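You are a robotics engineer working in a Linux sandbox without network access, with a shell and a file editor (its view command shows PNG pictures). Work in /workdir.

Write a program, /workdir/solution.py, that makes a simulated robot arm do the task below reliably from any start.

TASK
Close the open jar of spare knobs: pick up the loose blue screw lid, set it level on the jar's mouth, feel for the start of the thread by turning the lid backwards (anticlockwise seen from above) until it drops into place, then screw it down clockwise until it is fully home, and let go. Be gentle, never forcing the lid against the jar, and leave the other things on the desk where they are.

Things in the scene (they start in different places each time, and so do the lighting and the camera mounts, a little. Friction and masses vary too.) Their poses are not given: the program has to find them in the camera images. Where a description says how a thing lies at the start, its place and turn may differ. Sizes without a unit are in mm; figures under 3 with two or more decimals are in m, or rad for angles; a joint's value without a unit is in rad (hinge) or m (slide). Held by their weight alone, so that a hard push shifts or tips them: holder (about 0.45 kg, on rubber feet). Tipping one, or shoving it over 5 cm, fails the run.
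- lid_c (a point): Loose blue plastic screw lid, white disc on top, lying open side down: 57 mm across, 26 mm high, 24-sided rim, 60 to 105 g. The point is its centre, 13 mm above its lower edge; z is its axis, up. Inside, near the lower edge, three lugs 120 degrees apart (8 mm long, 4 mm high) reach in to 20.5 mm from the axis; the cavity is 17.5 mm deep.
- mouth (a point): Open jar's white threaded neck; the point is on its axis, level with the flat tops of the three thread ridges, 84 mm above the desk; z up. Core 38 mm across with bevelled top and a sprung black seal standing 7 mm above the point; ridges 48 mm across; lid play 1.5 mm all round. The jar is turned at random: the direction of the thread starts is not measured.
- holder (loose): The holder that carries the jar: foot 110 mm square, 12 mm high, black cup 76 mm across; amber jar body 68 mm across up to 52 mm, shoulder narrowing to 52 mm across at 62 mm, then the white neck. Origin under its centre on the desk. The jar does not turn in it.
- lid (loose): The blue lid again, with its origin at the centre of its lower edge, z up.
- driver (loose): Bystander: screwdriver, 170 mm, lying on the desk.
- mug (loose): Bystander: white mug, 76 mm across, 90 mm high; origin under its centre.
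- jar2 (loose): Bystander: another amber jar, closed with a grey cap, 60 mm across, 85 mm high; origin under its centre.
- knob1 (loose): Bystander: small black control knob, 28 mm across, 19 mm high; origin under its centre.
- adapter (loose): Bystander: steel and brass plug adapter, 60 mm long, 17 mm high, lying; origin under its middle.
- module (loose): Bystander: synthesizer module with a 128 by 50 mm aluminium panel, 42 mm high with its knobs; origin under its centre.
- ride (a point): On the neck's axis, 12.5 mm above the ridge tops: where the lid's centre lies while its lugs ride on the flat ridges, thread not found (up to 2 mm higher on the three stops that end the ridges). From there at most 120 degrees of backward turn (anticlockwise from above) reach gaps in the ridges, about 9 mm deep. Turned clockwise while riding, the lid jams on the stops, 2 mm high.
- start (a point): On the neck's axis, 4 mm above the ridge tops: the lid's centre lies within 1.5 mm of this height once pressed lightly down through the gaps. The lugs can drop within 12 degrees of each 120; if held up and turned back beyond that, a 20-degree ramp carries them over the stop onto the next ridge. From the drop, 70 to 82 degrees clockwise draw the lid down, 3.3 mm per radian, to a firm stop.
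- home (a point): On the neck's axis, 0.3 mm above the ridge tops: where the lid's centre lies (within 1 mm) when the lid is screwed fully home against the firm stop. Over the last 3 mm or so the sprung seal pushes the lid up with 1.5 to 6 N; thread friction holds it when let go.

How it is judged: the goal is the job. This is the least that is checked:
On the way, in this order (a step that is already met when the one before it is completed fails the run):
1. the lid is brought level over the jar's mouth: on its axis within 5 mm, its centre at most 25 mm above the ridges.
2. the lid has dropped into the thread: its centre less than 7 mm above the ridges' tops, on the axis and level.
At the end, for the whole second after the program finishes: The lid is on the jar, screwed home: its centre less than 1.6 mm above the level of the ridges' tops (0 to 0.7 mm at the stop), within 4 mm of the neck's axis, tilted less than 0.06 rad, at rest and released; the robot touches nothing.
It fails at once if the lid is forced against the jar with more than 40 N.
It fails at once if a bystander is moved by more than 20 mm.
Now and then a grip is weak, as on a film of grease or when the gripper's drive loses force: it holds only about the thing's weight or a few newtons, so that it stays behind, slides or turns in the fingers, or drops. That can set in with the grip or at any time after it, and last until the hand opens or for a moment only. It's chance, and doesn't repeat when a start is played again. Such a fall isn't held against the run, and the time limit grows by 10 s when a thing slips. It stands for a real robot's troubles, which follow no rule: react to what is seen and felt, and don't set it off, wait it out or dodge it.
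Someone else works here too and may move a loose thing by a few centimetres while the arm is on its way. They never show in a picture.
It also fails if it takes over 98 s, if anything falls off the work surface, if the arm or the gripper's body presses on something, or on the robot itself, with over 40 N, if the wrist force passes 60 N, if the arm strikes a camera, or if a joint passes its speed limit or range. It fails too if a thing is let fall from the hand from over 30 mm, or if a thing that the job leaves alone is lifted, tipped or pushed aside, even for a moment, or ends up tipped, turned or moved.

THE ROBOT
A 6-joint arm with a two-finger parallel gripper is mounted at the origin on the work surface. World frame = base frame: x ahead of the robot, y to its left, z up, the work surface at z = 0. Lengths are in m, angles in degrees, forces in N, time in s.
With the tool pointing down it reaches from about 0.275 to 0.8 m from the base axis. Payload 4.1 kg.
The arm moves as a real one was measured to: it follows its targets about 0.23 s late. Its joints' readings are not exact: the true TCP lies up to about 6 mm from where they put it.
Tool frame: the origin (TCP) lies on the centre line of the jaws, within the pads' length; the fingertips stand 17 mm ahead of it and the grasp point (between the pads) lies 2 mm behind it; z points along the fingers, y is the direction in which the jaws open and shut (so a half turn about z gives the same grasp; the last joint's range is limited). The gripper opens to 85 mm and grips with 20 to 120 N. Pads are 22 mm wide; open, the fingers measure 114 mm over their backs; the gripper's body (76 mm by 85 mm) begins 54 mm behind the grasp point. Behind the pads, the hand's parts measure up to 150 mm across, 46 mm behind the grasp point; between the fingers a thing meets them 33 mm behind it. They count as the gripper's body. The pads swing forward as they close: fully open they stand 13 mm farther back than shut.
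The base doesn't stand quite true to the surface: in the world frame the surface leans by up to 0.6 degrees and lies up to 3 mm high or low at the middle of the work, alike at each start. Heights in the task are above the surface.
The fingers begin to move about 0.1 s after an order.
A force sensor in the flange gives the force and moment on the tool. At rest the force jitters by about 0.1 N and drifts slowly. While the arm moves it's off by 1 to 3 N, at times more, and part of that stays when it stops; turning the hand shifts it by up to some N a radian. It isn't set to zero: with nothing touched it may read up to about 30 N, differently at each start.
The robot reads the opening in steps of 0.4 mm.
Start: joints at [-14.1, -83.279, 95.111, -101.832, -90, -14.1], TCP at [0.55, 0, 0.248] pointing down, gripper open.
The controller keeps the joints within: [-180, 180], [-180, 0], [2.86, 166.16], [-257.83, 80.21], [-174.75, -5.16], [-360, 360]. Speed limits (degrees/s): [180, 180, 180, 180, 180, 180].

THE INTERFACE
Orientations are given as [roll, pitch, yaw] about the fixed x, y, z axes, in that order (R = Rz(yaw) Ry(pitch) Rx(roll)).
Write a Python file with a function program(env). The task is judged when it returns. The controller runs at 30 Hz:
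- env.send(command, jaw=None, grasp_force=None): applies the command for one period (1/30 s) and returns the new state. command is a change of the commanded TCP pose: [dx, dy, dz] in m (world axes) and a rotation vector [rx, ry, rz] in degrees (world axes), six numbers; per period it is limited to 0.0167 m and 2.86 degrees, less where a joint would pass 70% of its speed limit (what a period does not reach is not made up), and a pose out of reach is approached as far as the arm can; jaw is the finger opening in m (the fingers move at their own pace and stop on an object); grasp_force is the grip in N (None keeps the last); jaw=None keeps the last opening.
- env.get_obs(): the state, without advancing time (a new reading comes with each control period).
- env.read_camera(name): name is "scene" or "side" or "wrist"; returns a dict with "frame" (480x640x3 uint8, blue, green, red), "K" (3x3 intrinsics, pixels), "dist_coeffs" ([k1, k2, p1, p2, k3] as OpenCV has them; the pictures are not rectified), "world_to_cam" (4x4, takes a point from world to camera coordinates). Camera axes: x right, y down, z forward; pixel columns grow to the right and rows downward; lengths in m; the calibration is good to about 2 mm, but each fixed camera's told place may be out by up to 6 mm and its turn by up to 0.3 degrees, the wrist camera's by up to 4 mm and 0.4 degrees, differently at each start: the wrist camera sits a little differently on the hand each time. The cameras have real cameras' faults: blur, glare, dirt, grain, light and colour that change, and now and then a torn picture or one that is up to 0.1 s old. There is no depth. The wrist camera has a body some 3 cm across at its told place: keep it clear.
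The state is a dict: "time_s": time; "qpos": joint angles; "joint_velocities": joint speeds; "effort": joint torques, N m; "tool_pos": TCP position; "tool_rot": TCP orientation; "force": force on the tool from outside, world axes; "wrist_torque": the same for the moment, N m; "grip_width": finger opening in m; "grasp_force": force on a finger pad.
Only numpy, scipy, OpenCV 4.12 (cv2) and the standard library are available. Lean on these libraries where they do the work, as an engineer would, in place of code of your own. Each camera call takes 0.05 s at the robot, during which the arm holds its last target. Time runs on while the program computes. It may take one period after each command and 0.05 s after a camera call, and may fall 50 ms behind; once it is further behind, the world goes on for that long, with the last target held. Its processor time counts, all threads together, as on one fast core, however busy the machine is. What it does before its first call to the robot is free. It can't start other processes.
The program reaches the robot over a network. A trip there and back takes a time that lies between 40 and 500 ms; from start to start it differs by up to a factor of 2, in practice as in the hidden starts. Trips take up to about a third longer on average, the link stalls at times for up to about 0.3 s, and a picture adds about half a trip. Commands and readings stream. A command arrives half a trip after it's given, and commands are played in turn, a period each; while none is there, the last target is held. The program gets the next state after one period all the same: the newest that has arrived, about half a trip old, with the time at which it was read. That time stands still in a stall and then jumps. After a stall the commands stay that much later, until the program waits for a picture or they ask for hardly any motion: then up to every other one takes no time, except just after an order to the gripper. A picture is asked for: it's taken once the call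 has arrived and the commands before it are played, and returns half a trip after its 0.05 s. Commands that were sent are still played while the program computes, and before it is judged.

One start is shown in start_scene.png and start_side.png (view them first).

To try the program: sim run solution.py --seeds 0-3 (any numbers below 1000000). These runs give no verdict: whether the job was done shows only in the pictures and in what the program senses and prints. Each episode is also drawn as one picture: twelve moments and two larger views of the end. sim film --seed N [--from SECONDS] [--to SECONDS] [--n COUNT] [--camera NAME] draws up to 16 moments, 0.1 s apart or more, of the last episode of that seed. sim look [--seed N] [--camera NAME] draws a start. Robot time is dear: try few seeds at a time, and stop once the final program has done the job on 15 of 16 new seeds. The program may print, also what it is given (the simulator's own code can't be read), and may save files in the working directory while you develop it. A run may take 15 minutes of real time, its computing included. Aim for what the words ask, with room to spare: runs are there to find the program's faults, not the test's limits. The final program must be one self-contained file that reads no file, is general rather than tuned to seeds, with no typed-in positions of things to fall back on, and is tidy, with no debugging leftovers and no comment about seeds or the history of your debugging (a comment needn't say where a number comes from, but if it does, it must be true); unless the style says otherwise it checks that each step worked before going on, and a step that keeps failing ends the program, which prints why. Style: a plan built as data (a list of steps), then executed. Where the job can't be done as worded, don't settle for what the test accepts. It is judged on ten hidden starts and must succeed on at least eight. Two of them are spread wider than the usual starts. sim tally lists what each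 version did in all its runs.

View /workdir/start_scene.png

View /workdir/start_side.png

```bash
cd /workdir; ls -la; sim --help; nproc; python3 -c "import cv2,scipy,numpy;print(cv2.__version__,scipy.__version__,numpy.__version__)"
```

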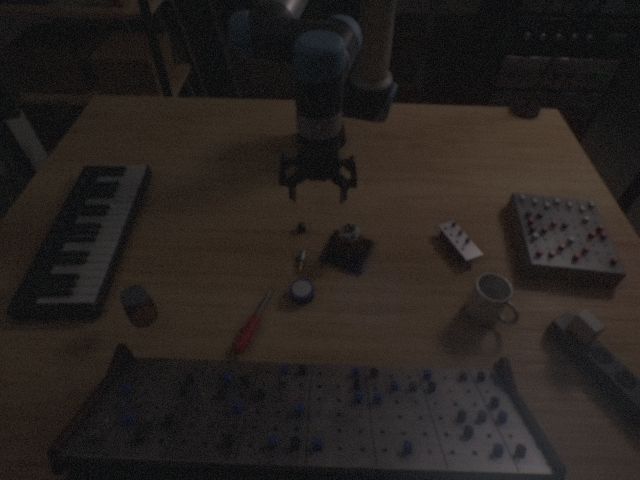

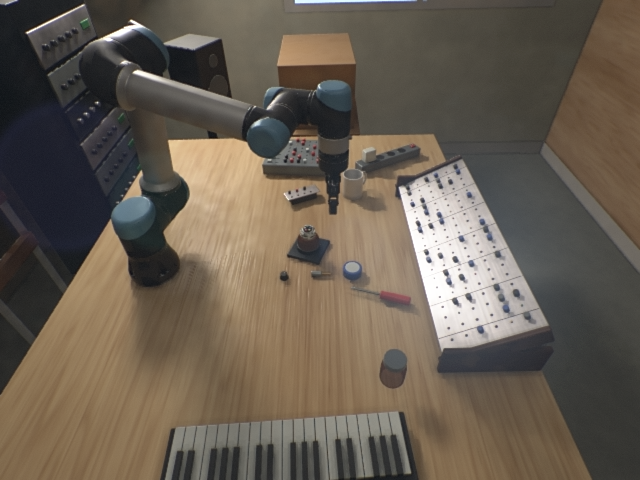

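```text
total 828
drwxr-xr-x  3 agent agent   4096 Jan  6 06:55 .
drwxr-xr-x 23 root  root    4096 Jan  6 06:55 ..
drwxr-xr-x  2 agent agent   4096 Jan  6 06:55 pics
-rw-r--r--  1 agent agent 455592 Jan  1  1970 start_scene.png
-rw-r--r--  1 agent agent 372904 Jan  1  1970 start_side.png
usage: sim [-h] {run,look,film,tally} ...

positional arguments:
  {run,look,film,tally}

options:
  -h, --help            show this help message and exit
4
4.12.0 1.16.1 2.3.5
```

```bash
cd /workdir; sim run --help; sim look --help; sim film --help; sim look --seed 1 --camera wrist; sim look --seed 1; sim look --seed 2; ls pics
```

```text
usage: sim run [-h] [--seeds SEEDS] [--film] program

positional arguments:
  program

options:
  -h, --help     show this help message and exit
  --seeds SEEDS
  --film
usage: sim look [-h] [--seed SEED] [--camera CAMERA]

options:
  -h, --help       show this help message and exit
  --seed SEED
  --camera CAMERA
usage: sim film [-h] [--seed SEED] [--from START] [--to STOP] [--n N]
                [--camera CAMERA]

options:
  -h, --help       show this help message and exit
  --seed SEED
  --from START
  --to STOP
  --n N
  --camera CAMERA
picture: /workdir/pics/look_1.png
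picture: /workdir/pics/look_2.png
picture: /workdir/pics/look_3.png
look_1.png
look_2.png
look_3.png
```

View /workdir/pics/look_1.png

View /workdir/pics/look_2.png

View /workdir/pics/look_3.png

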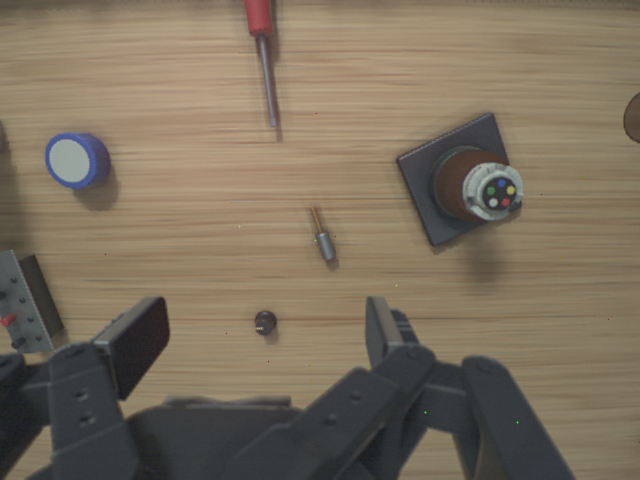

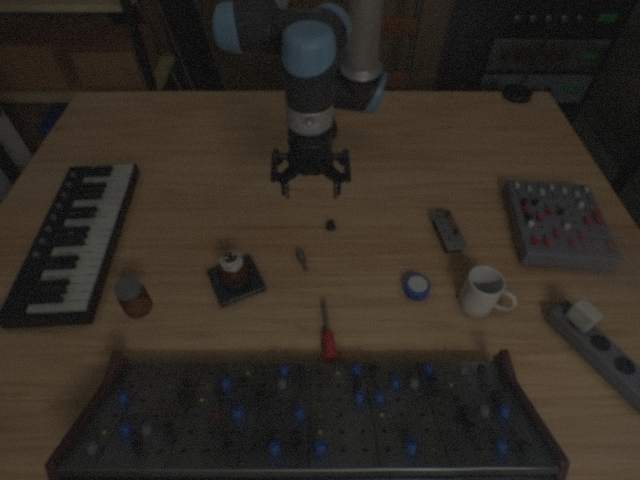

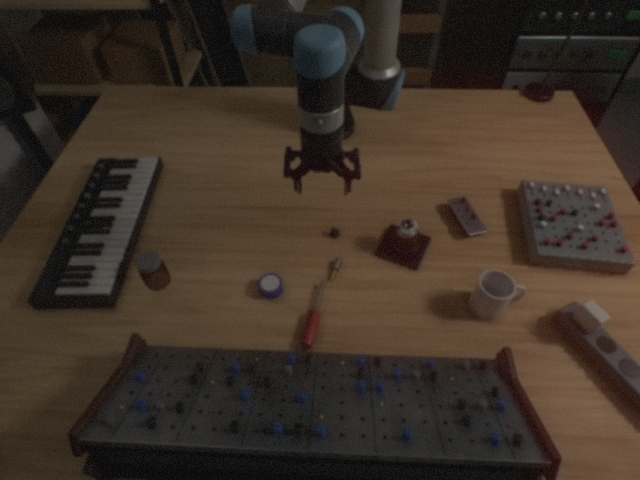

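```bash
cd /workdir; mkdir -p data; cat > probe.py <<'E'
import numpy as np, pickle, time, os
np.set_printoptions(precision=4,suppress=True)
def program(env):
    rec=[]
    def snap(n):
        c=env.read_camera(n); rec.append((n,c,env.get_obs())); return c
    o=env.get_obs(); print(o)
    for n in ['wrist','side','scene']:
        c=snap(n); print(n,c['K'],c['dist_coeffs'],np.linalg.inv(c['world_to_cam']),c.keys())
    log=[]
    for i in range(20): log.append(env.send([0,0,0.005,0,0,0]))
    for i in range(30): log.append(env.send([0]*6))
    snap('wrist')
    for s in log: print(round(s['time_s'],3),s['tool_pos'],s['force'])
    pickle.dump(rec,open('data/p%d.pkl'%len(os.listdir('data')),'wb'))
E
sim run probe.py --seeds 1-2
```

```text
seed 1: ran (3.74 s)
  peaks (forces smoothed over 0.04 s; joint_speed as a share of its limit): {'wrist_N': 0.75, 'joint_speed': 0.12}
  printed:
    {'time_s': 0.0, 'qpos': array([ -14.1003,  -83.2787,   95.1115, -101.8322,  -90.0002,  -14.1003]), 'joint_velocities': array([-0.0148,  0.0101, -0.0374, -0.037 ,  0.0867,  0.0626]), 'effort': array([ -0.0745, -28.1734, -22.6188,  -2.511 ,   0.0122,   0.0129]), 'tool_pos': array([0.55  , 0.    , 0.2483]), 'tool_rot': array([179.9999,   0.0005,   0.    ]), 'force': array([ 0.7971, -5.8763, -2.5626]), 'wrist_torque': array([-0.0103,  0.0422, -0.0865]), 'grasp_force': 0.0, 'grip_width': 0.08532000000000001}
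    wrist [[333.7333   0.     319.5   ]
     [  0.     338.4667 239.5   ]
     [  0.       0.       1.    ]] [-0.0428 -0.001   0.      0.      0.    ] [[ 0.0011 -0.9635 -0.2678  0.6178]
     [-1.     -0.0007 -0.0015 -0.0218]
     [ 0.0012  0.2678 -0.9635  0.3746]
     [ 0.      0.      0.      1.    ]] dict_keys(['frame', 'K', 'dist_coeffs', 'world_to_cam'])
    side [[391.46   0.   321.97]
     [  0.   391.02 241.88]
     [  0.     0.     1.  ]] [-0.0517  0.0628  0.0005  0.001  -0.0213] [[ 0.9998 -0.0192 -0.0081  0.5417]
     [-0.0075 -0.6929  0.721  -0.8166]
     [-0.0194 -0.7208 -0.6929  0.873 ]
     [ 0.      0.      0.      1.    ]] dict_keys(['frame', 'K', 'dist_coeffs', 'world_to_cam'])
    scene [[429.8   0.  320.5]
     [  0.  429.6 239.9]
     [  0.    0.    1. ]] [-0.028   0.0185  0.      0.      0.    ] [[ 0.0053  0.7624 -0.6471  1.1534]
     [ 0.9999  0.0027  0.0113  0.01  ]
     [ 0.0104 -0.6471 -0.7623  0.8136]
     [ 0.      0.      0.      1.    ]] dict_keys(['frame', 'K', 'dist_coeffs', 'world_to_cam'])
    0.558 [0.55   0.     0.2483] [ 0.7366 -5.7259 -2.3673]
    0.575 [0.55   0.     0.2483] [ 0.8145 -5.9481 -2.4239]
    0.625 [ 0.55   -0.      0.2483] [ 0.9455 -5.74   -2.6913]
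    0.658 [0.55   0.     0.2483] [ 0.8811 -5.9109 -2.672 ]
    0.683 [0.55   0.     0.2483] [ 0.9581 -5.6489 -2.8656]
    0.725 [0.5499 0.     0.2487] [ 0.5386 -5.9861 -4.1688]
    0.758 [0.5499 0.     0.2496] [ 0.4554 -5.3715 -4.3765]
    0.792 [0.5499 0.     0.2513] [ 0.6527 -5.4006 -3.5726]
    0.817 [0.5499 0.     0.2529] [ 0.7085 -4.9958 -3.9401]
    0.85 [0.5499 0.     0.2557] [ 0.5645 -6.0503 -3.359 ]
    0.883 [0.55  0.    0.259] [ 0.5661 -5.4325 -3.497 ]
    0.908 [0.5501 0.     0.2617] [ 0.8915 -4.8055 -3.6064]
    0.958 [ 0.5501 -0.      0.2675] [ 1.4637 -5.7151 -3.8222]
    0.992 [ 0.5502 -0.      0.2718] [ 1.0899 -5.7494 -2.9626]
    1.017 [ 0.5502 -0.0001  0.2751] [ 1.0177 -6.3237 -2.5647]
    1.05 [ 0.5503 -0.0001  0.2797] [ 0.281  -6.0573 -2.3731]
    1.083 [ 0.5503 -0.0001  0.2843] [ 0.2931 -5.5198 -2.4703]
    1.125 [ 0.5504 -0.0001  0.2902] [ 0.8672 -5.5645 -3.2367]
    1.158 [ 0.5504 -0.0001  0.2951] [ 0.0944 -6.2106 -3.8415]
    1.192 [ 0.5504 -0.0001  0.2999] [ 0.4521 -5.6397 -3.164 ]
    1.208 [ 0.5504 -0.0001  0.3023] [ 1.0282 -5.5278 -3.5004]
    1.233 [ 0.5504 -0.0001  0.3058] [ 0.5333 -5.2654 -2.9233]
    1.267 [ 0.5504 -0.0001  0.3106] [ 1.0545 -5.337  -2.5578]
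    1.325 [ 0.5504 -0.0001  0.319 ] [ 1.2222 -5.5278 -2.444 ]
    1.358 [ 0.5504 -0.0001  0.3238] [ 1.1532 -5.539  -2.333 ]
    1.383 [ 0.5505 -0.0001  0.3273] [ 1.7556 -5.1422 -1.7838]
    1.417 [ 0.5505 -0.0001  0.3316] [ 1.4655 -5.6203 -2.3115]
    1.458 [ 0.5504 -0.0001  0.336 ] [ 1.1509 -4.839  -2.6895]
    1.467 [ 0.5505 -0.0001  0.3368] [ 1.2315 -5.1699 -2.7183]
    1.525 [ 0.5503 -0.0001  0.341 ] [ 1.1948 -5.6443 -2.1405]
    1.558 [ 0.5503 -0.0001  0.3427] [ 0.8684 -5.4098 -2.2727]
    1.592 [ 0.5502 -0.0001  0.344 ] [ 0.719  -4.9518 -2.9372]
    1.625 [ 0.5502 -0.      0.345 ] [ 0.856  -5.3138 -2.7632]
    1.65 [ 0.5501 -0.      0.3456] [ 0.7044 -5.152  -2.6209]
    1.683 [ 0.5501 -0.      0.3463] [ 0.8027 -5.7465 -2.8048]
    1.725 [0.5501 0.     0.3469] [ 0.7461 -5.8031 -2.7904]
    1.758 [0.55   0.     0.3472] [ 0.5668 -5.8862 -2.7752]
    1.792 [0.55   0.     0.3475] [ 0.4123 -5.4973 -2.7509]
    1.825 [ 0.55   -0.      0.3477] [ 0.5425 -5.5706 -2.816 ]
    1.85 [ 0.55   -0.      0.3478] [ 0.6747 -5.6111 -2.6048]
    1.892 [ 0.55  -0.     0.348] [ 0.6729 -5.7682 -2.8124]
    1.917 [0.55  0.    0.348] [ 0.553  -5.8087 -2.9009]
    1.95 [0.55   0.     0.3481] [ 0.8773 -5.6771 -2.8677]
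    1.983 [ 0.55   -0.      0.3482] [ 0.727  -5.7252 -2.704 ]
    2.017 [0.55   0.     0.3482] [ 0.7312 -5.5973 -2.637 ]
    2.058 [0.55   0.     0.3482] [ 0.6463 -5.7366 -2.8103]
    2.092 [ 0.55   -0.      0.3482] [ 0.7565 -5.7061 -2.8755]
    2.125 [0.55   0.     0.3483] [ 0.838  -5.8227 -2.762 ]
    2.158 [0.55   0.     0.3483] [ 0.7121 -5.8865 -2.9253]
    2.192 [ 0.55   -0.      0.3483] [ 0.6712 -5.6884 -2.7501]
seed 2: ran (4.1 s)
  peaks (forces smoothed over 0.04 s; joint_speed as a share of its limit): {'wrist_N': 0.75, 'joint_speed': 0.12}
  printed:
    {'time_s': 0.0, 'qpos': array([ -14.0989,  -83.2787,   95.1121, -101.8316,  -90.0009,  -14.0989]), 'joint_velocities': array([-0.0244, -0.0378,  0.0768, -0.0062,  0.0496, -0.0606]), 'effort': array([ -0.0774, -28.1856, -22.6262,  -2.5133,  -0.0018,  -0.0099]), 'tool_pos': array([0.55  , 0.    , 0.2483]), 'tool_rot': array([179.9996,   0.002 ,   0.    ]), 'force': array([-0.2456, -2.0566, -8.5674]), 'wrist_torque': array([ 0.1473, -0.0137,  0.0003]), 'grasp_force': 0.0, 'grip_width': 0.08532000000000001}
    wrist [[333.7333   0.     319.5   ]
     [  0.     338.4667 239.5   ]
     [  0.       0.       1.    ]] [-0.0428 -0.001   0.      0.      0.    ] [[ 0.0011 -0.9635 -0.2678  0.6178]
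     [-1.     -0.0007 -0.0015 -0.0218]
     [ 0.0012  0.2678 -0.9635  0.3746]
     [ 0.      0.      0.      1.    ]] dict_keys(['frame', 'K', 'dist_coeffs', 'world_to_cam'])
    side [[391.46   0.   321.97]
     [  0.   391.02 241.88]
     [  0.     0.     1.  ]] [-0.0517  0.0628  0.0005  0.001  -0.0213] [[ 0.9999  0.0108  0.0068  0.5379]
     [ 0.0029 -0.7114  0.7027 -0.8127]
     [ 0.0125 -0.7027 -0.7114  0.8948]
     [ 0.      0.      0.      1.    ]] dict_keys(['frame', 'K', 'dist_coeffs', 'world_to_cam'])
    scene [[429.8   0.  320.5]
     [  0.  429.6 239.9]
     [  0.    0.    1. ]] [-0.028   0.0185  0.      0.      0.    ] [[-0.0495  0.7698 -0.6364  1.1699]
     [ 0.9987  0.0315 -0.0395  0.0375]
     [-0.0104 -0.6376 -0.7703  0.8378]
     [ 0.      0.      0.      1.    ]] dict_keys(['frame', 'K', 'dist_coeffs', 'world_to_cam'])
    0.808 [0.55   0.     0.2483] [-0.2065 -1.9617 -8.3485]
    0.825 [0.55   0.     0.2483] [-0.0507 -1.951  -8.588 ]
    0.858 [0.55   0.     0.2483] [-0.0939 -2.0866 -8.7633]
    0.933 [0.55   0.     0.2483] [-0.4713 -2.0587 -8.4887]
    0.958 [0.55   0.     0.2483] [-0.1723 -2.1487 -8.4314]
    0.992 [0.55   0.     0.2483] [-0.1838 -1.9924 -8.7436]
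    1.025 [0.55   0.     0.2483] [-0.2447 -1.9792 -8.5626]
    1.067 [0.5499 0.     0.2487] [-0.2312 -2.4017 -8.9056]
    1.1 [0.5499 0.     0.2496] [-0.3012 -2.3652 -9.2787]
    1.125 [0.5499 0.     0.2508] [-0.3863 -2.5828 -9.2109]
    1.133 [0.5499 0.     0.2513] [-0.2312 -3.0808 -8.9012]
    1.167 [0.5499 0.     0.2536] [-0.5489 -2.592  -9.1657]
    1.225 [ 0.55   -0.      0.2589] [-0.7661 -2.5887 -8.8584]
    1.25 [ 0.5501 -0.      0.2616] [-0.1674 -2.3056 -9.6722]
    1.283 [ 0.5501 -0.      0.2655] [-0.2166 -3.3642 -9.268 ]
    1.325 [ 0.5502 -0.      0.2707] [-0.5738 -2.8289 -9.7124]
    1.358 [ 0.5502 -0.      0.2751] [ -0.5517  -2.7584 -10.2437]
    1.375 [ 0.5503 -0.0001  0.2774] [ 0.069  -3.0405 -9.8303]
    1.4 [ 0.5503 -0.0001  0.2808] [  0.4074  -2.8945 -10.0018]
    1.458 [ 0.5504 -0.0001  0.289 ] [  0.4462  -1.8927 -10.0644]
    1.492 [ 0.5504 -0.0001  0.2938] [ 0.4573 -2.5206 -9.5845]
    1.517 [ 0.5504 -0.0001  0.2974] [ 0.6908 -1.8065 -9.4415]
    1.55 [ 0.5504 -0.0001  0.3023] [ 0.0208 -2.0073 -9.531 ]
    1.592 [ 0.5504 -0.0001  0.3085] [-0.0783 -1.1677 -8.9274]
    1.625 [ 0.5505 -0.0001  0.3134] [-0.1991 -2.6224 -9.8412]
    1.658 [ 0.5505 -0.0001  0.3184] [-0.7667 -2.5971 -9.3383]
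    1.7 [ 0.5505 -0.0001  0.3246] [-0.2281 -2.5903 -9.1387]
    1.733 [ 0.5505 -0.0001  0.3292] [-0.3559 -2.2714 -8.664 ]
    1.767 [ 0.5505 -0.0001  0.3332] [ 0.1115 -2.715  -8.7635]
    1.8 [ 0.5505 -0.0001  0.3366] [-0.4716 -2.3596 -8.1876]
    1.833 [ 0.5504 -0.0001  0.3392] [ 0.4379 -2.4605 -8.8213]
    1.867 [ 0.5503 -0.0001  0.3413] [ 0.0927 -2.5603 -8.5844]
    1.9 [ 0.5503 -0.0001  0.3429] [-0.4137 -2.1869 -7.7002]
    1.933 [ 0.5502 -0.0001  0.3442] [-0.6998 -2.0527 -8.5294]
    1.967 [ 0.5502 -0.      0.3452] [-0.0699 -1.7958 -8.519 ]
    2.0 [ 0.5501 -0.      0.3459] [-0.4012 -1.7608 -8.937 ]
    2.033 [ 0.5501 -0.      0.3465] [-0.0379 -2.1754 -8.803 ]
    2.058 [ 0.5501 -0.      0.3469] [ 0.0902 -2.6981 -9.1502]
    2.075 [ 0.5501 -0.      0.3471] [-0.1039 -2.3537 -9.1572]
    2.108 [ 0.55   -0.      0.3473] [-0.1726 -2.6745 -9.2959]
    2.167 [ 0.55   -0.      0.3477] [-0.3373 -2.4803 -8.7558]
    2.183 [ 0.55   -0.      0.3478] [-0.1167 -2.214  -8.786 ]
    2.208 [0.55   0.     0.3479] [-0.4847 -2.2376 -8.8279]
    2.242 [0.55  0.    0.348] [-0.6364 -2.1513 -8.8286]
    2.283 [0.55   0.     0.3481] [-0.3162 -2.3847 -8.7   ]
    2.317 [0.55   0.     0.3481] [-0.5614 -2.3941 -8.6602]
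    2.35 [ 0.55   -0.      0.3482] [-0.4642 -2.1047 -8.7359]
    2.4 [0.55   0.     0.3482] [-0.4143 -2.3031 -8.5704]
    2.433 [0.55   0.     0.3482] [-0.5218 -2.3253 -8.781 ]
    2.458 [0.55   0.     0.3482] [-0.3558 -2.3882 -8.7435]
seed 1 drawn, picture: /workdir/pics/film_2_1.png
seed 2 drawn, picture: /workdir/pics/film_2_2.png
2 run
```

```bash
cd /workdir; cat > v.py <<'E'
import pickle,cv2,numpy as np
ims=[]
for f in ['data/p0.pkl','data/p1.pkl']:
    r=pickle.load(open(f,'rb'))
    ims.append(np.hstack([c['frame'] for n,c,o in r if n=='wrist']))
cv2.imwrite('pics/v.png',np.vstack(ims))
r=pickle.load(open('data/p0.pkl','rb'));f=r[0][1]['frame']
cv2.imwrite('pics/v2.png',np.hstack([cv2.resize(f[110:250,400:540],None,fx=5,fy=5,interpolation=cv2.INTER_CUBIC),cv2.resize(f[90:230,10:150],None,fx=5,fy=5,interpolation=cv2.INTER_CUBIC)]))
E
python3 v.py
```

View /workdir/pics/v.png

View /workdir/pics/v2.png

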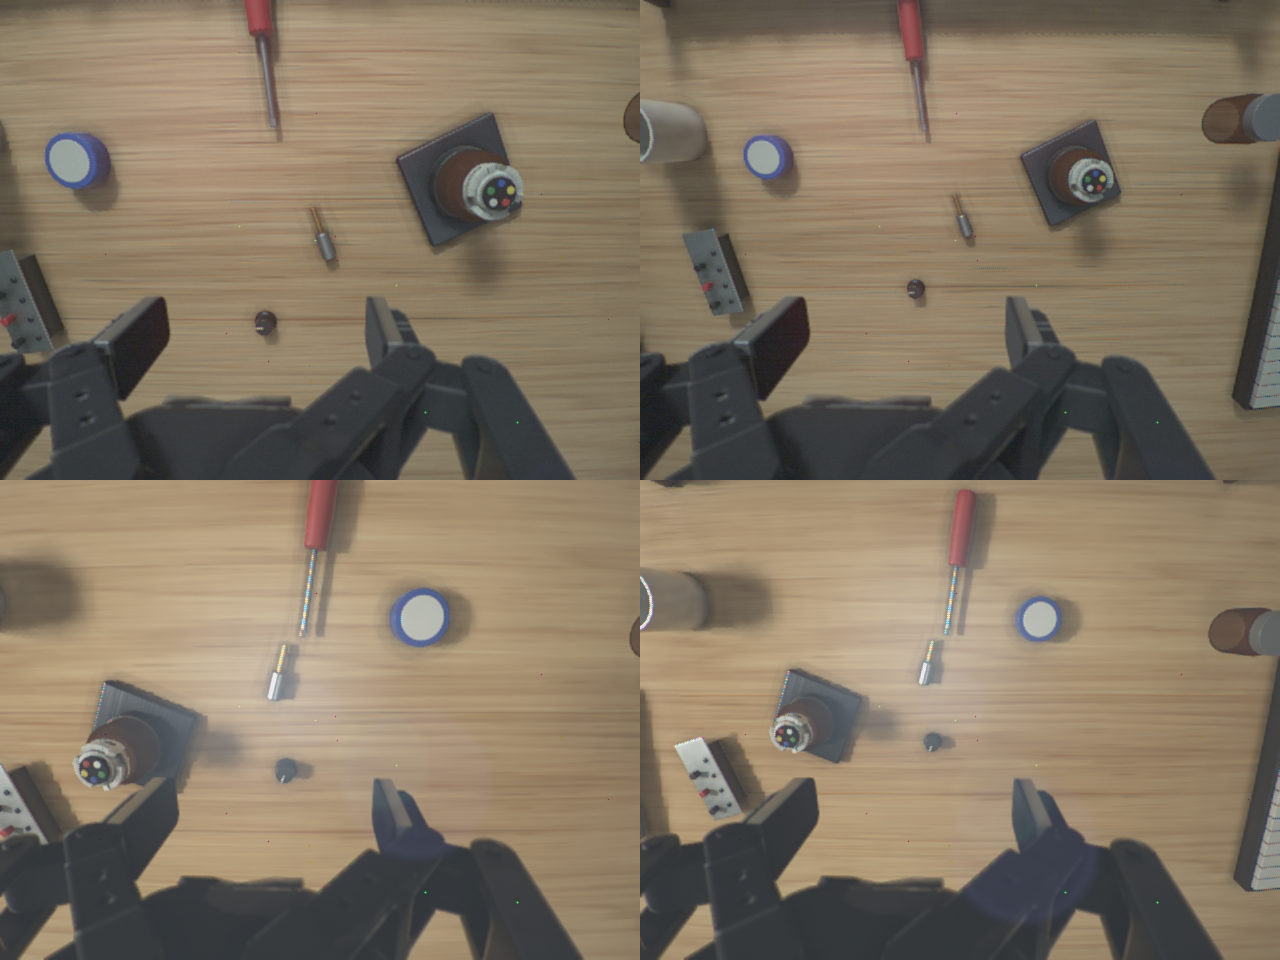

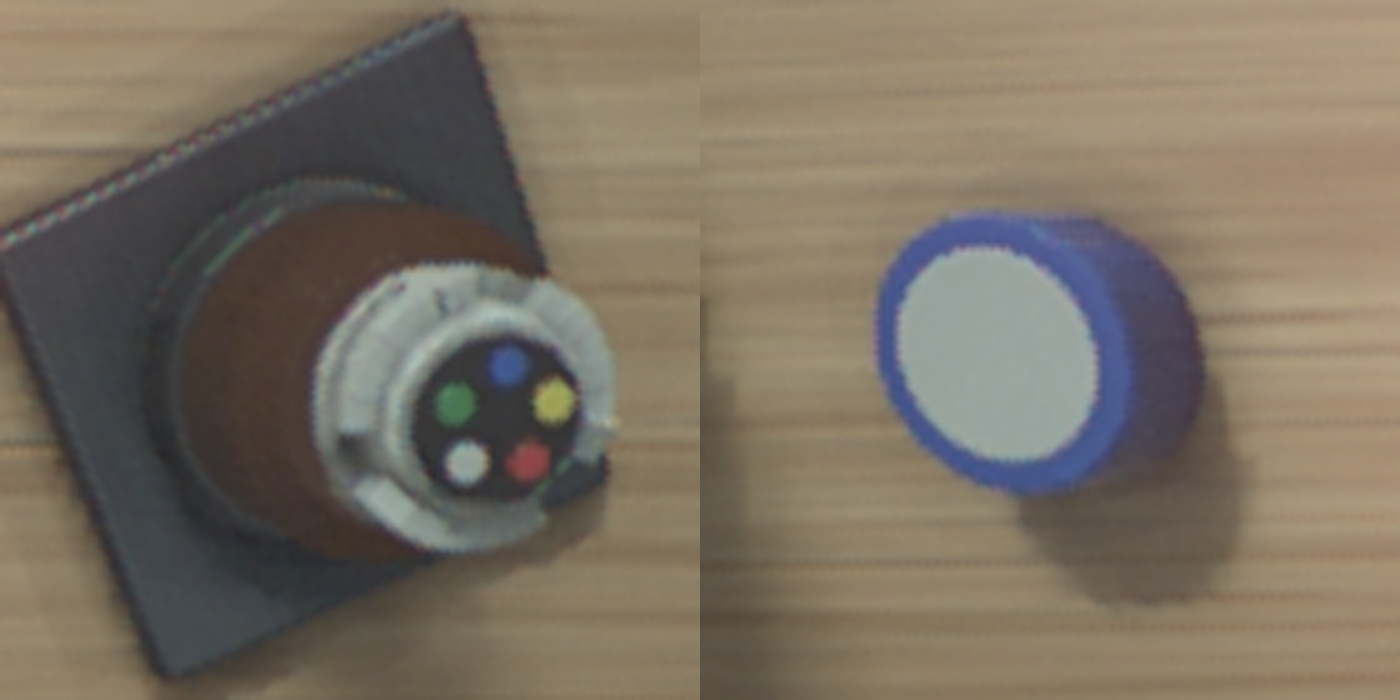

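```bash
cd /workdir; cat > core.py <<'E'
import cv2
import numpy as np
from scipy.optimize import least_squares
from scipy.spatial.transform import Rotation
cv2.setNumThreads(1)
DT=1/30
def top_view(shot, centre, half, pitch):
    n=int(round(half/pitch))
    T=shot['world_to_cam']
    corner=np.array([centre[0]-n*pitch,centre[1]-n*pitch,centre[2],1.0])
    H=np.column_stack([T[:3,0]*pitch,T[:3,1]*pitch,(T@corner)[:3]])
    mx,my=cv2.initUndistortRectifyMap(shot['K'],shot['dist_coeffs'],np.linalg.inv(H),np.eye(3),(2*n+1,2*n+1),cv2.CV_32FC1)
    return cv2.remap(shot['frame'],mx,my,cv2.INTER_LINEAR,borderMode=cv2.BORDER_REPLICATE)
def radii(half,pitch):
    n=int(round(half/pitch)); g=np.arange(-n,n+1)*pitch
    return np.hypot(*np.meshgrid(g,g))
def coarse(shot,kind,centre,half):
    p=0.001
    v=top_view(shot,centre,half,p).astype(np.float32)
    if kind=='lid':
        f=(v[...,0]-np.maximum(v[...,1],v[...,2])).clip(0); r=radii(0.028,p); t=((r>0.022)&(r<0.0285)).astype(np.float32)
    else:
        f=v.min(2); r=radii(0.022,p); t=((r>0.0145)&(r<0.023)).astype(np.float32)
    s=cv2.matchTemplate(f,t,cv2.TM_CCOEFF_NORMED if kind!='lid' else cv2.TM_CCOEFF)
    _,m,_,l=cv2.minMaxLoc(s)
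    return np.r_[np.array(centre[:2])+(np.array(l)-(s.shape[0]-1)/2)*p,centre[2]],m
class Arm:
    def __init__(s,env):
        s.env=env; s.obs=env.get_obs(); s.pos=np.array(s.obs['tool_pos']); s.yaw=0.
    def step(s,d=(0,0,0),dyaw=0,**k):
        s.obs=s.env.send([*d,0,0,dyaw],**k); s.pos=s.pos+d; s.yaw+=dyaw
    def move(s,p,yaw=None,v=0.25,w=70):
        d=np.array(p)-s.pos; dy=0 if yaw is None else yaw-s.yaw
        n=int(max(np.linalg.norm(d)/v*1.57,abs(dy)/w*1.2,0.4)/DT)+1
        u=np.minimum(1,np.minimum(np.arange(n)+.5,n-np.arange(n)-.5)/(n/7)); u/=u.sum()
        for a in u: s.step(d*a,dy*a)
    def settle(s):
        for i in range(90):
            s.step()
            if np.linalg.norm(s.obs['tool_pos']-s.pos)<3e-4 and abs((s.obs['tool_rot'][2]-s.yaw+180)%360-180)<0.15: break
E
cat > harness.py <<'E'

import pickle as _pickle, os as _os, traceback as _tb
_inner = program
class _Rec:
    def __init__(s, env): s.env=env; s.log=[]; s.shots=[]; s.cmd=np.zeros(6); s.jaw=None
    def send(s, c, **k):
        o=s.env.send(c, **k); s.cmd=s.cmd+np.asarray(c,float); s.log.append((s.cmd,k,o)); return o
    def get_obs(s): return s.env.get_obs()
    def read_camera(s, n):
        c=s.env.read_camera(n); s.shots.append((n,c,s.env.get_obs(),len(s.log))); return c
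def program(env):
    r=_Rec(env)
    try: _inner(r)
    except Exception: print(_tb.format_exc())
    f='data/r%03d.pkl'%len(_os.listdir('data'))
    _pickle.dump((r.log,r.shots),open(f,'wb')); print('saved',f)
E
cat > e1.py <<'E'
def program(env):
    a=Arm(env)
    a.move([0.52,0,0.36]); a.settle()
    sh=env.read_camera('wrist')
    lid,m1=coarse(sh,'lid',[0.55,0,0.026],0.3); jar,m2=coarse(sh,'jar',[0.55,0,0.091],0.3)
    print(lid,m1,jar,m2)
    for yaw in (-90,-30,30,90,150):
        a.move(jar+[0,0,0.06],yaw); a.settle(); env.read_camera('wrist')
    a.move(jar+[-0.045,0,0.035],0); a.settle(); env.read_camera('wrist')
    a.move(jar+[0,0,0.06]);
    a.move([lid[0],lid[1],0.15]); a.settle(); env.read_camera('wrist')
    for yaw in (0,90,-90):
        a.move([lid[0],lid[1],0.07],yaw); a.settle(); env.read_camera('wrist')
    a.move([lid[0],lid[1],0.07],0)
    a.move([lid[0],lid[1],0.022],v=0.08); a.settle(); env.read_camera('wrist')
    for i in range(45): a.step(jaw=0.04,grasp_force=30)
    print(a.obs); env.read_camera('wrist')
    a.move([lid[0],lid[1],0.13]); a.settle(); env.read_camera('wrist')
    a.move([jar[0]-0.045,jar[1],0.13]); a.settle(); env.read_camera('wrist')
    a.move([jar[0],jar[1],0.13]); a.settle(); env.read_camera('wrist')
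E
cat core.py e1.py harness.py > dev.py; sim run dev.py --seeds 2-3
cat > sheet.py <<'E'
import pickle,cv2,numpy as np,sys
log,shots=pickle.load(open(sys.argv[1],'rb'))
ims=[cv2.putText(s[1]['frame'].copy(),'%d t=%.1f'%(i,s[2]['time_s']),(5,25),0,0.8,(0,255,0),2) for i,s in enumerate(shots)]
if len(sys.argv)>2: ims=ims[int(sys.argv[2]):int(sys.argv[3])]
while len(ims)%4: ims.append(ims[0]*0)
cv2.imwrite('pics/v.png',cv2.resize(np.vstack([np.hstack(ims[i:i+4]) for i in range(0,len(ims),4)]),None,fx=.75,fy=.75,interpolation=cv2.INTER_AREA))
E
python3 sheet.py data/r002.pkl
```

View /workdir/pics/v.png

```text
seed 2: ran (42.65 s, 0.05 s of it while the program computed)
  peaks (forces smoothed over 0.04 s; joint_speed as a share of its limit): {'wrist_N': 5.34, 'joint_speed': 0.4}; upsets: ['lid was moved 19 mm at 18.9 s']
  printed:
    [ 0.626 -0.126  0.026] 26221.10546875 [0.49  0.187 0.091] 0.6330569386482239
    {'time_s': 34.1333, 'qpos': array([ -23.49424898,  -58.75177986,   97.92559186, -129.23040151,
            -89.99677271,  -23.49562408]), 'joint_velocities': array([-0.00893846,  0.06857601,  0.01931174, -0.03316378,  0.03145073,
           -0.02026961]), 'effort': array([-2.55538233e-01, -3.93960130e+01, -1.68800469e+01, -2.16395706e+00,
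           -5.85839087e-02,  1.94296108e-02]), 'tool_pos': array([ 0.62625751, -0.12610129,  0.02242667]), 'tool_rot': array([ 1.79980399e+02, -5.31843505e-02,  1.38578986e-03]), 'force': array([-0.99426246, -2.11403191, -4.35770359]), 'wrist_torque': array([ 0.22781222,  0.04359935, -0.00334901]), 'grasp_force': 28.39250662680911, 'grip_width': 0.052535}
    saved data/r002.pkl
seed 3: stopped at 30.39 s: the force at the wrist passed 60 N (30.39 s)
  peaks (forces smoothed over 0.04 s; joint_speed as a share of its limit): {'wrist_N': 62.35, 'joint_speed': 0.37}; upsets: ['lid was moved 25 mm at 17.5 s']
  printed:
    [0.551 0.179 0.026] 22317.8125 [ 0.551 -0.198  0.091] 0.6009507775306702
seed 2 drawn, picture: /workdir/pics/film_4_2.png
seed 3 drawn, picture: /workdir/pics/film_4_3.png
2 run
```

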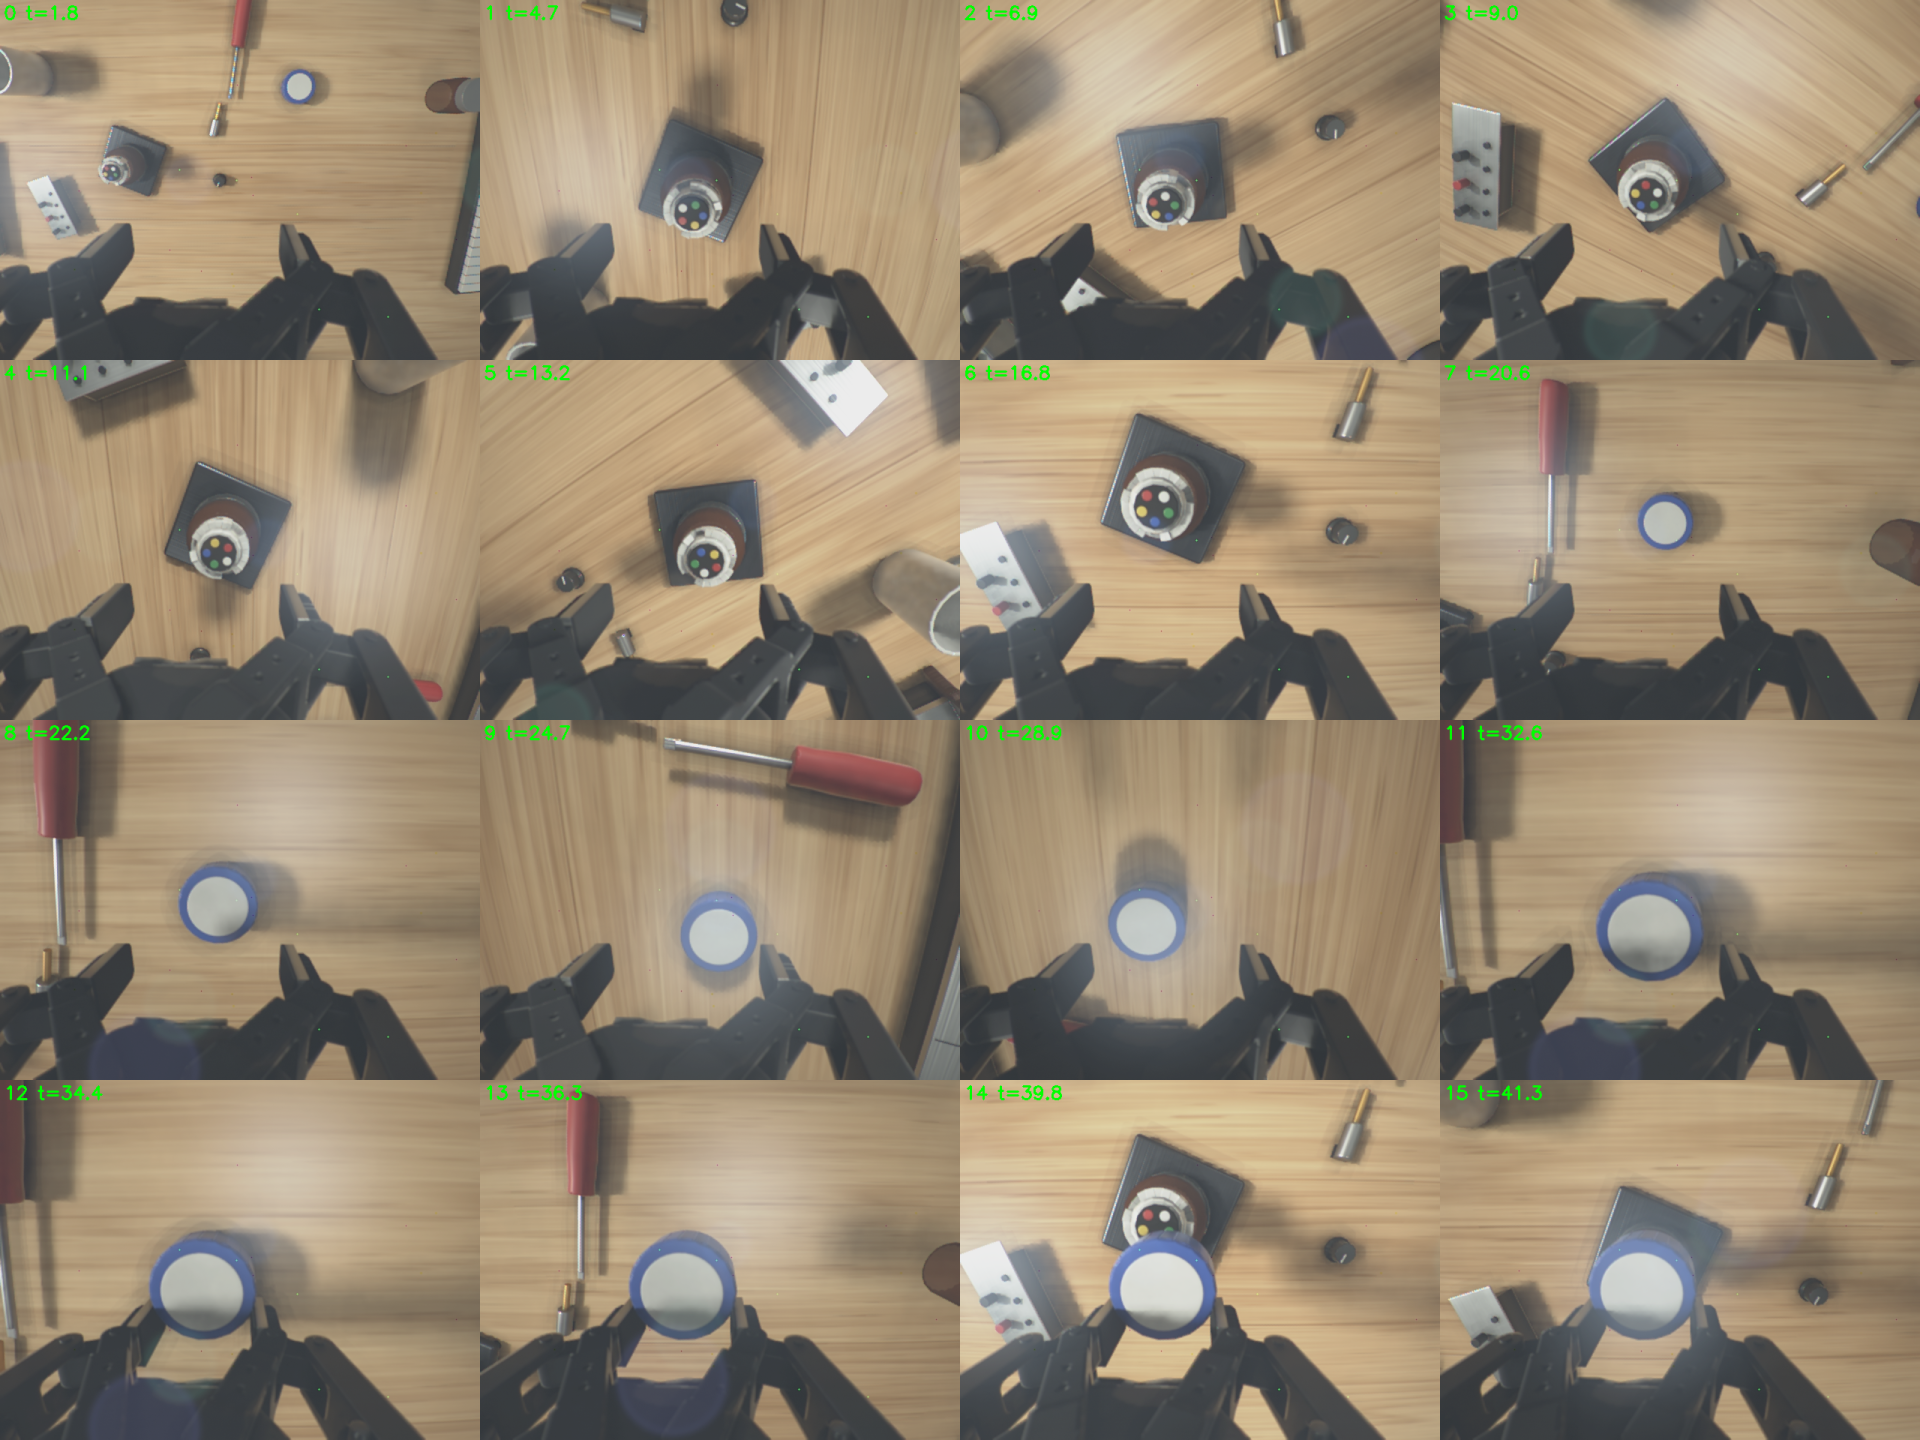

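```bash
cd /workdir; cat > fit.py <<'E'
import pickle,sys
from core import *
np.set_printoptions(precision=2,suppress=True,linewidth=150)
log,shots=pickle.load(open('data/r002.pkl','rb'))
def fine(shot,kind,c,R):
    p=0.00025;half=R*1.6
    c=np.array(c,float)
    for it,span in enumerate((0.25,0.12)):
        v=top_view(shot,c,half,p).astype(np.float32)
        f=v[...,1] if kind=='jar' else -v[...,1]
        f=cv2.GaussianBlur(f,(0,0),1.5)
        n=(f.shape[0]-1)/2
        a=np.linspace(0,2*np.pi,120,endpoint=False); r=np.arange(R*(1-span),R*(1+span),p/2)
        P=cv2.remap(f,(n+np.outer(np.cos(a),r)/p).astype('f'),(n+np.outer(np.sin(a),r)/p).astype('f'),cv2.INTER_CUBIC)
        g=np.gradient(P,axis=1); e=r[g.argmax(1)]
        pts=np.c_[np.cos(a),np.sin(a)]*e[:,None]
        s=least_squares(lambda x:np.hypot(*(pts-x[:2]).T)-x[2],[0,0,R],loss='cauchy',f_scale=2e-4,x_scale=1e-3)
        c[:2]+=s.x[:2]; R=s.x[2]
    return c,R,np.mean(abs(s.fun)<4e-4),np.median(abs(s.fun)),top_view(shot,c,0.035,0.00025)
ims=[];obs=[]
for i,(n,sh,o,k) in enumerate(shots):
    kind='jar' if i<7 else 'lid'
    c0=[0.49,0.187,0.091] if i<7 else [0.64,-0.126,0.026]
    if i>12: c0=o['tool_pos']+[0.01,0,0.004]
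    c,m=coarse(sh,kind,c0,0.06)
    c,R,q,med,v=fine(sh,kind,c,0.015 if kind=='jar' else 0.022)
    print(i,c*1e3,round(R*1e3,2),q,round(med*1e3,2),m); ims.append(v); obs.append((sh,o,c,R))
cv2.imwrite('pics/v.png',np.vstack([np.hstack(ims[i:i+4]) for i in range(0,16,4)]))
for sh,o,c,R in obs[:3]:
    T=np.eye(4);T[:3,:3]=Rotation.from_euler('xyz',o['tool_rot'],degrees=True).as_matrix();T[:3,3]=o['tool_pos']
    print((np.linalg.inv(sh['world_to_cam']@T))[:3]*1000)
def res(x,sel,pr=True):
    out=[]
    for j,ids in enumerate(sel):
      for i in ids:
        sh,o,c,R=obs[i];T=sh['world_to_cam']
        m=T[:3,:3]@c+T[:3,3]
        q=T[:3,:3]@x[6+4*j:9+4*j]+T[:3,3]; q=Rotation.from_rotvec(x[3:6]).apply(q)+x[:3]
        m=m*x[9+4*j]/R
        out+=[*(q[:2]/q[2]-m[:2]/m[2])*335/0.3,(np.linalg.norm(q)/np.linalg.norm(m)-1)/0.005]
    return np.r_[out,x[:3]/0.0025,x[3:6]/0.004]
for sel in ([range(0,7),range(7,12)],[range(1,7)],[[1,4]],[range(7,12)]):
    x0=np.r_[np.zeros(6),np.concatenate([np.r_[obs[s[0]][2],obs[s[0]][3]] for s in sel])]
    s=least_squares(res,x0,args=(sel,),x_scale=1e-3);print(s.x*1e3);print(s.fun[:-6].reshape(-1,3).T)
E
python3 fit.py
```

View /workdir/pics/v.png

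```text
0 [488.44 188.42  91.  ] 15.79 0.4083333333333333 0.52 0.6330569386482239
1 [490.18 197.71  91.  ] 15.53 0.525 0.33 0.6462424993515015
2 [489.16 193.93  91.  ] 15.39 0.48333333333333334 0.4 0.6922001838684082
3 [491.11 191.36  91.  ] 14.59 0.7083333333333334 0.19 0.6753861904144287
4 [495.44 191.9   91.  ] 14.6 0.8166666666666667 0.16 0.6631259322166443
5 [496.76 195.55  91.  ] 14.74 0.75 0.17 0.6622893214225769
6 [489.46 192.28  91.  ] 15.12 0.55 0.37 0.7298020124435425
7 [ 641.43 -132.91   26.  ] 21.71 0.975 0.08 26763.478515625
8 [ 640.99 -132.17   26.  ] 21.81 1.0 0.09 22438.9140625
9 [ 647.35 -134.24   26.  ] 21.83 1.0 0.12 21996.12109375
10 [ 642.99 -125.85   26.  ] 21.73 1.0 0.1 20214.779296875
11 [ 640.63 -131.71   26.  ] 21.88 1.0 0.11 21018.501953125
12 [ 641.55 -127.88   26.  ] 21.85 1.0 0.1 20273.5390625
13 [ 641.56 -127.87  133.91] 21.76 1.0 0.1 19396.96484375
14 [460.66 185.06 133.96] 21.84 0.9833333333333333 0.11 26426.796875
15 [505.55 185.12 133.94] 21.75 0.9833333333333333 0.09 18625.23828125
[[   1.05 -963.47 -267.8    67.79]
 [1000.      0.68    1.49   21.83]
 [  -1.25 -267.8   963.47 -126.28]]
[[   1.3  -963.46 -267.86   67.82]
 [1000.      0.92    1.51   21.8 ]
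 [  -1.21 -267.86  963.46 -126.35]]
[[   0.74 -963.46 -267.84   67.76]
 [1000.      0.38    1.38   21.84]
 [  -1.22 -267.84  963.46 -126.31]]
[   0.65    3.97    1.1     0.15    7.65   -3.47  492.91  194.87   87.58   15.4   645.14 -130.12   26.34   21.77]
[[-0.57 -0.11  0.54  3.03 -0.13 -0.42 -0.93 -1.17 -0.34 -0.46 -0.43  0.64]
 [-1.24 -0.7   0.35 -1.75  0.14 -0.73  1.84  2.17  0.63  0.69  0.4  -1.73]
 [ 7.57  5.55  3.8  -7.   -6.8  -5.02  0.79 -0.58  0.15  0.27 -0.35  0.51]]
[  2.31   3.25   0.91  -0.69   0.19  -0.8  492.8  194.85  89.46  15.13]
[[-0.4  -0.15  2.12 -0.88 -0.79  0.1 ]
 [ 0.2   1.36 -1.06  0.39 -0.59 -0.35]
 [ 7.    5.22 -5.65 -5.43 -3.62  1.72]]
[  2.91   0.8    0.22  -2.02   0.89  -0.33 492.73 194.54  95.31  14.72]
[[ 0.08 -0.13]
 [-0.46  0.36]
 [ 5.97 -6.35]]
[   1.44    2.84    0.78    0.32    6.16    1.28  644.86 -129.94   29.17   21.4 ]
[[-0.62 -0.02  0.09 -0.07  0.28]
 [ 0.34 -0.15 -0.11 -0.13  0.07]
 [ 0.49  0.17  0.28 -0.33 -0.61]]
```

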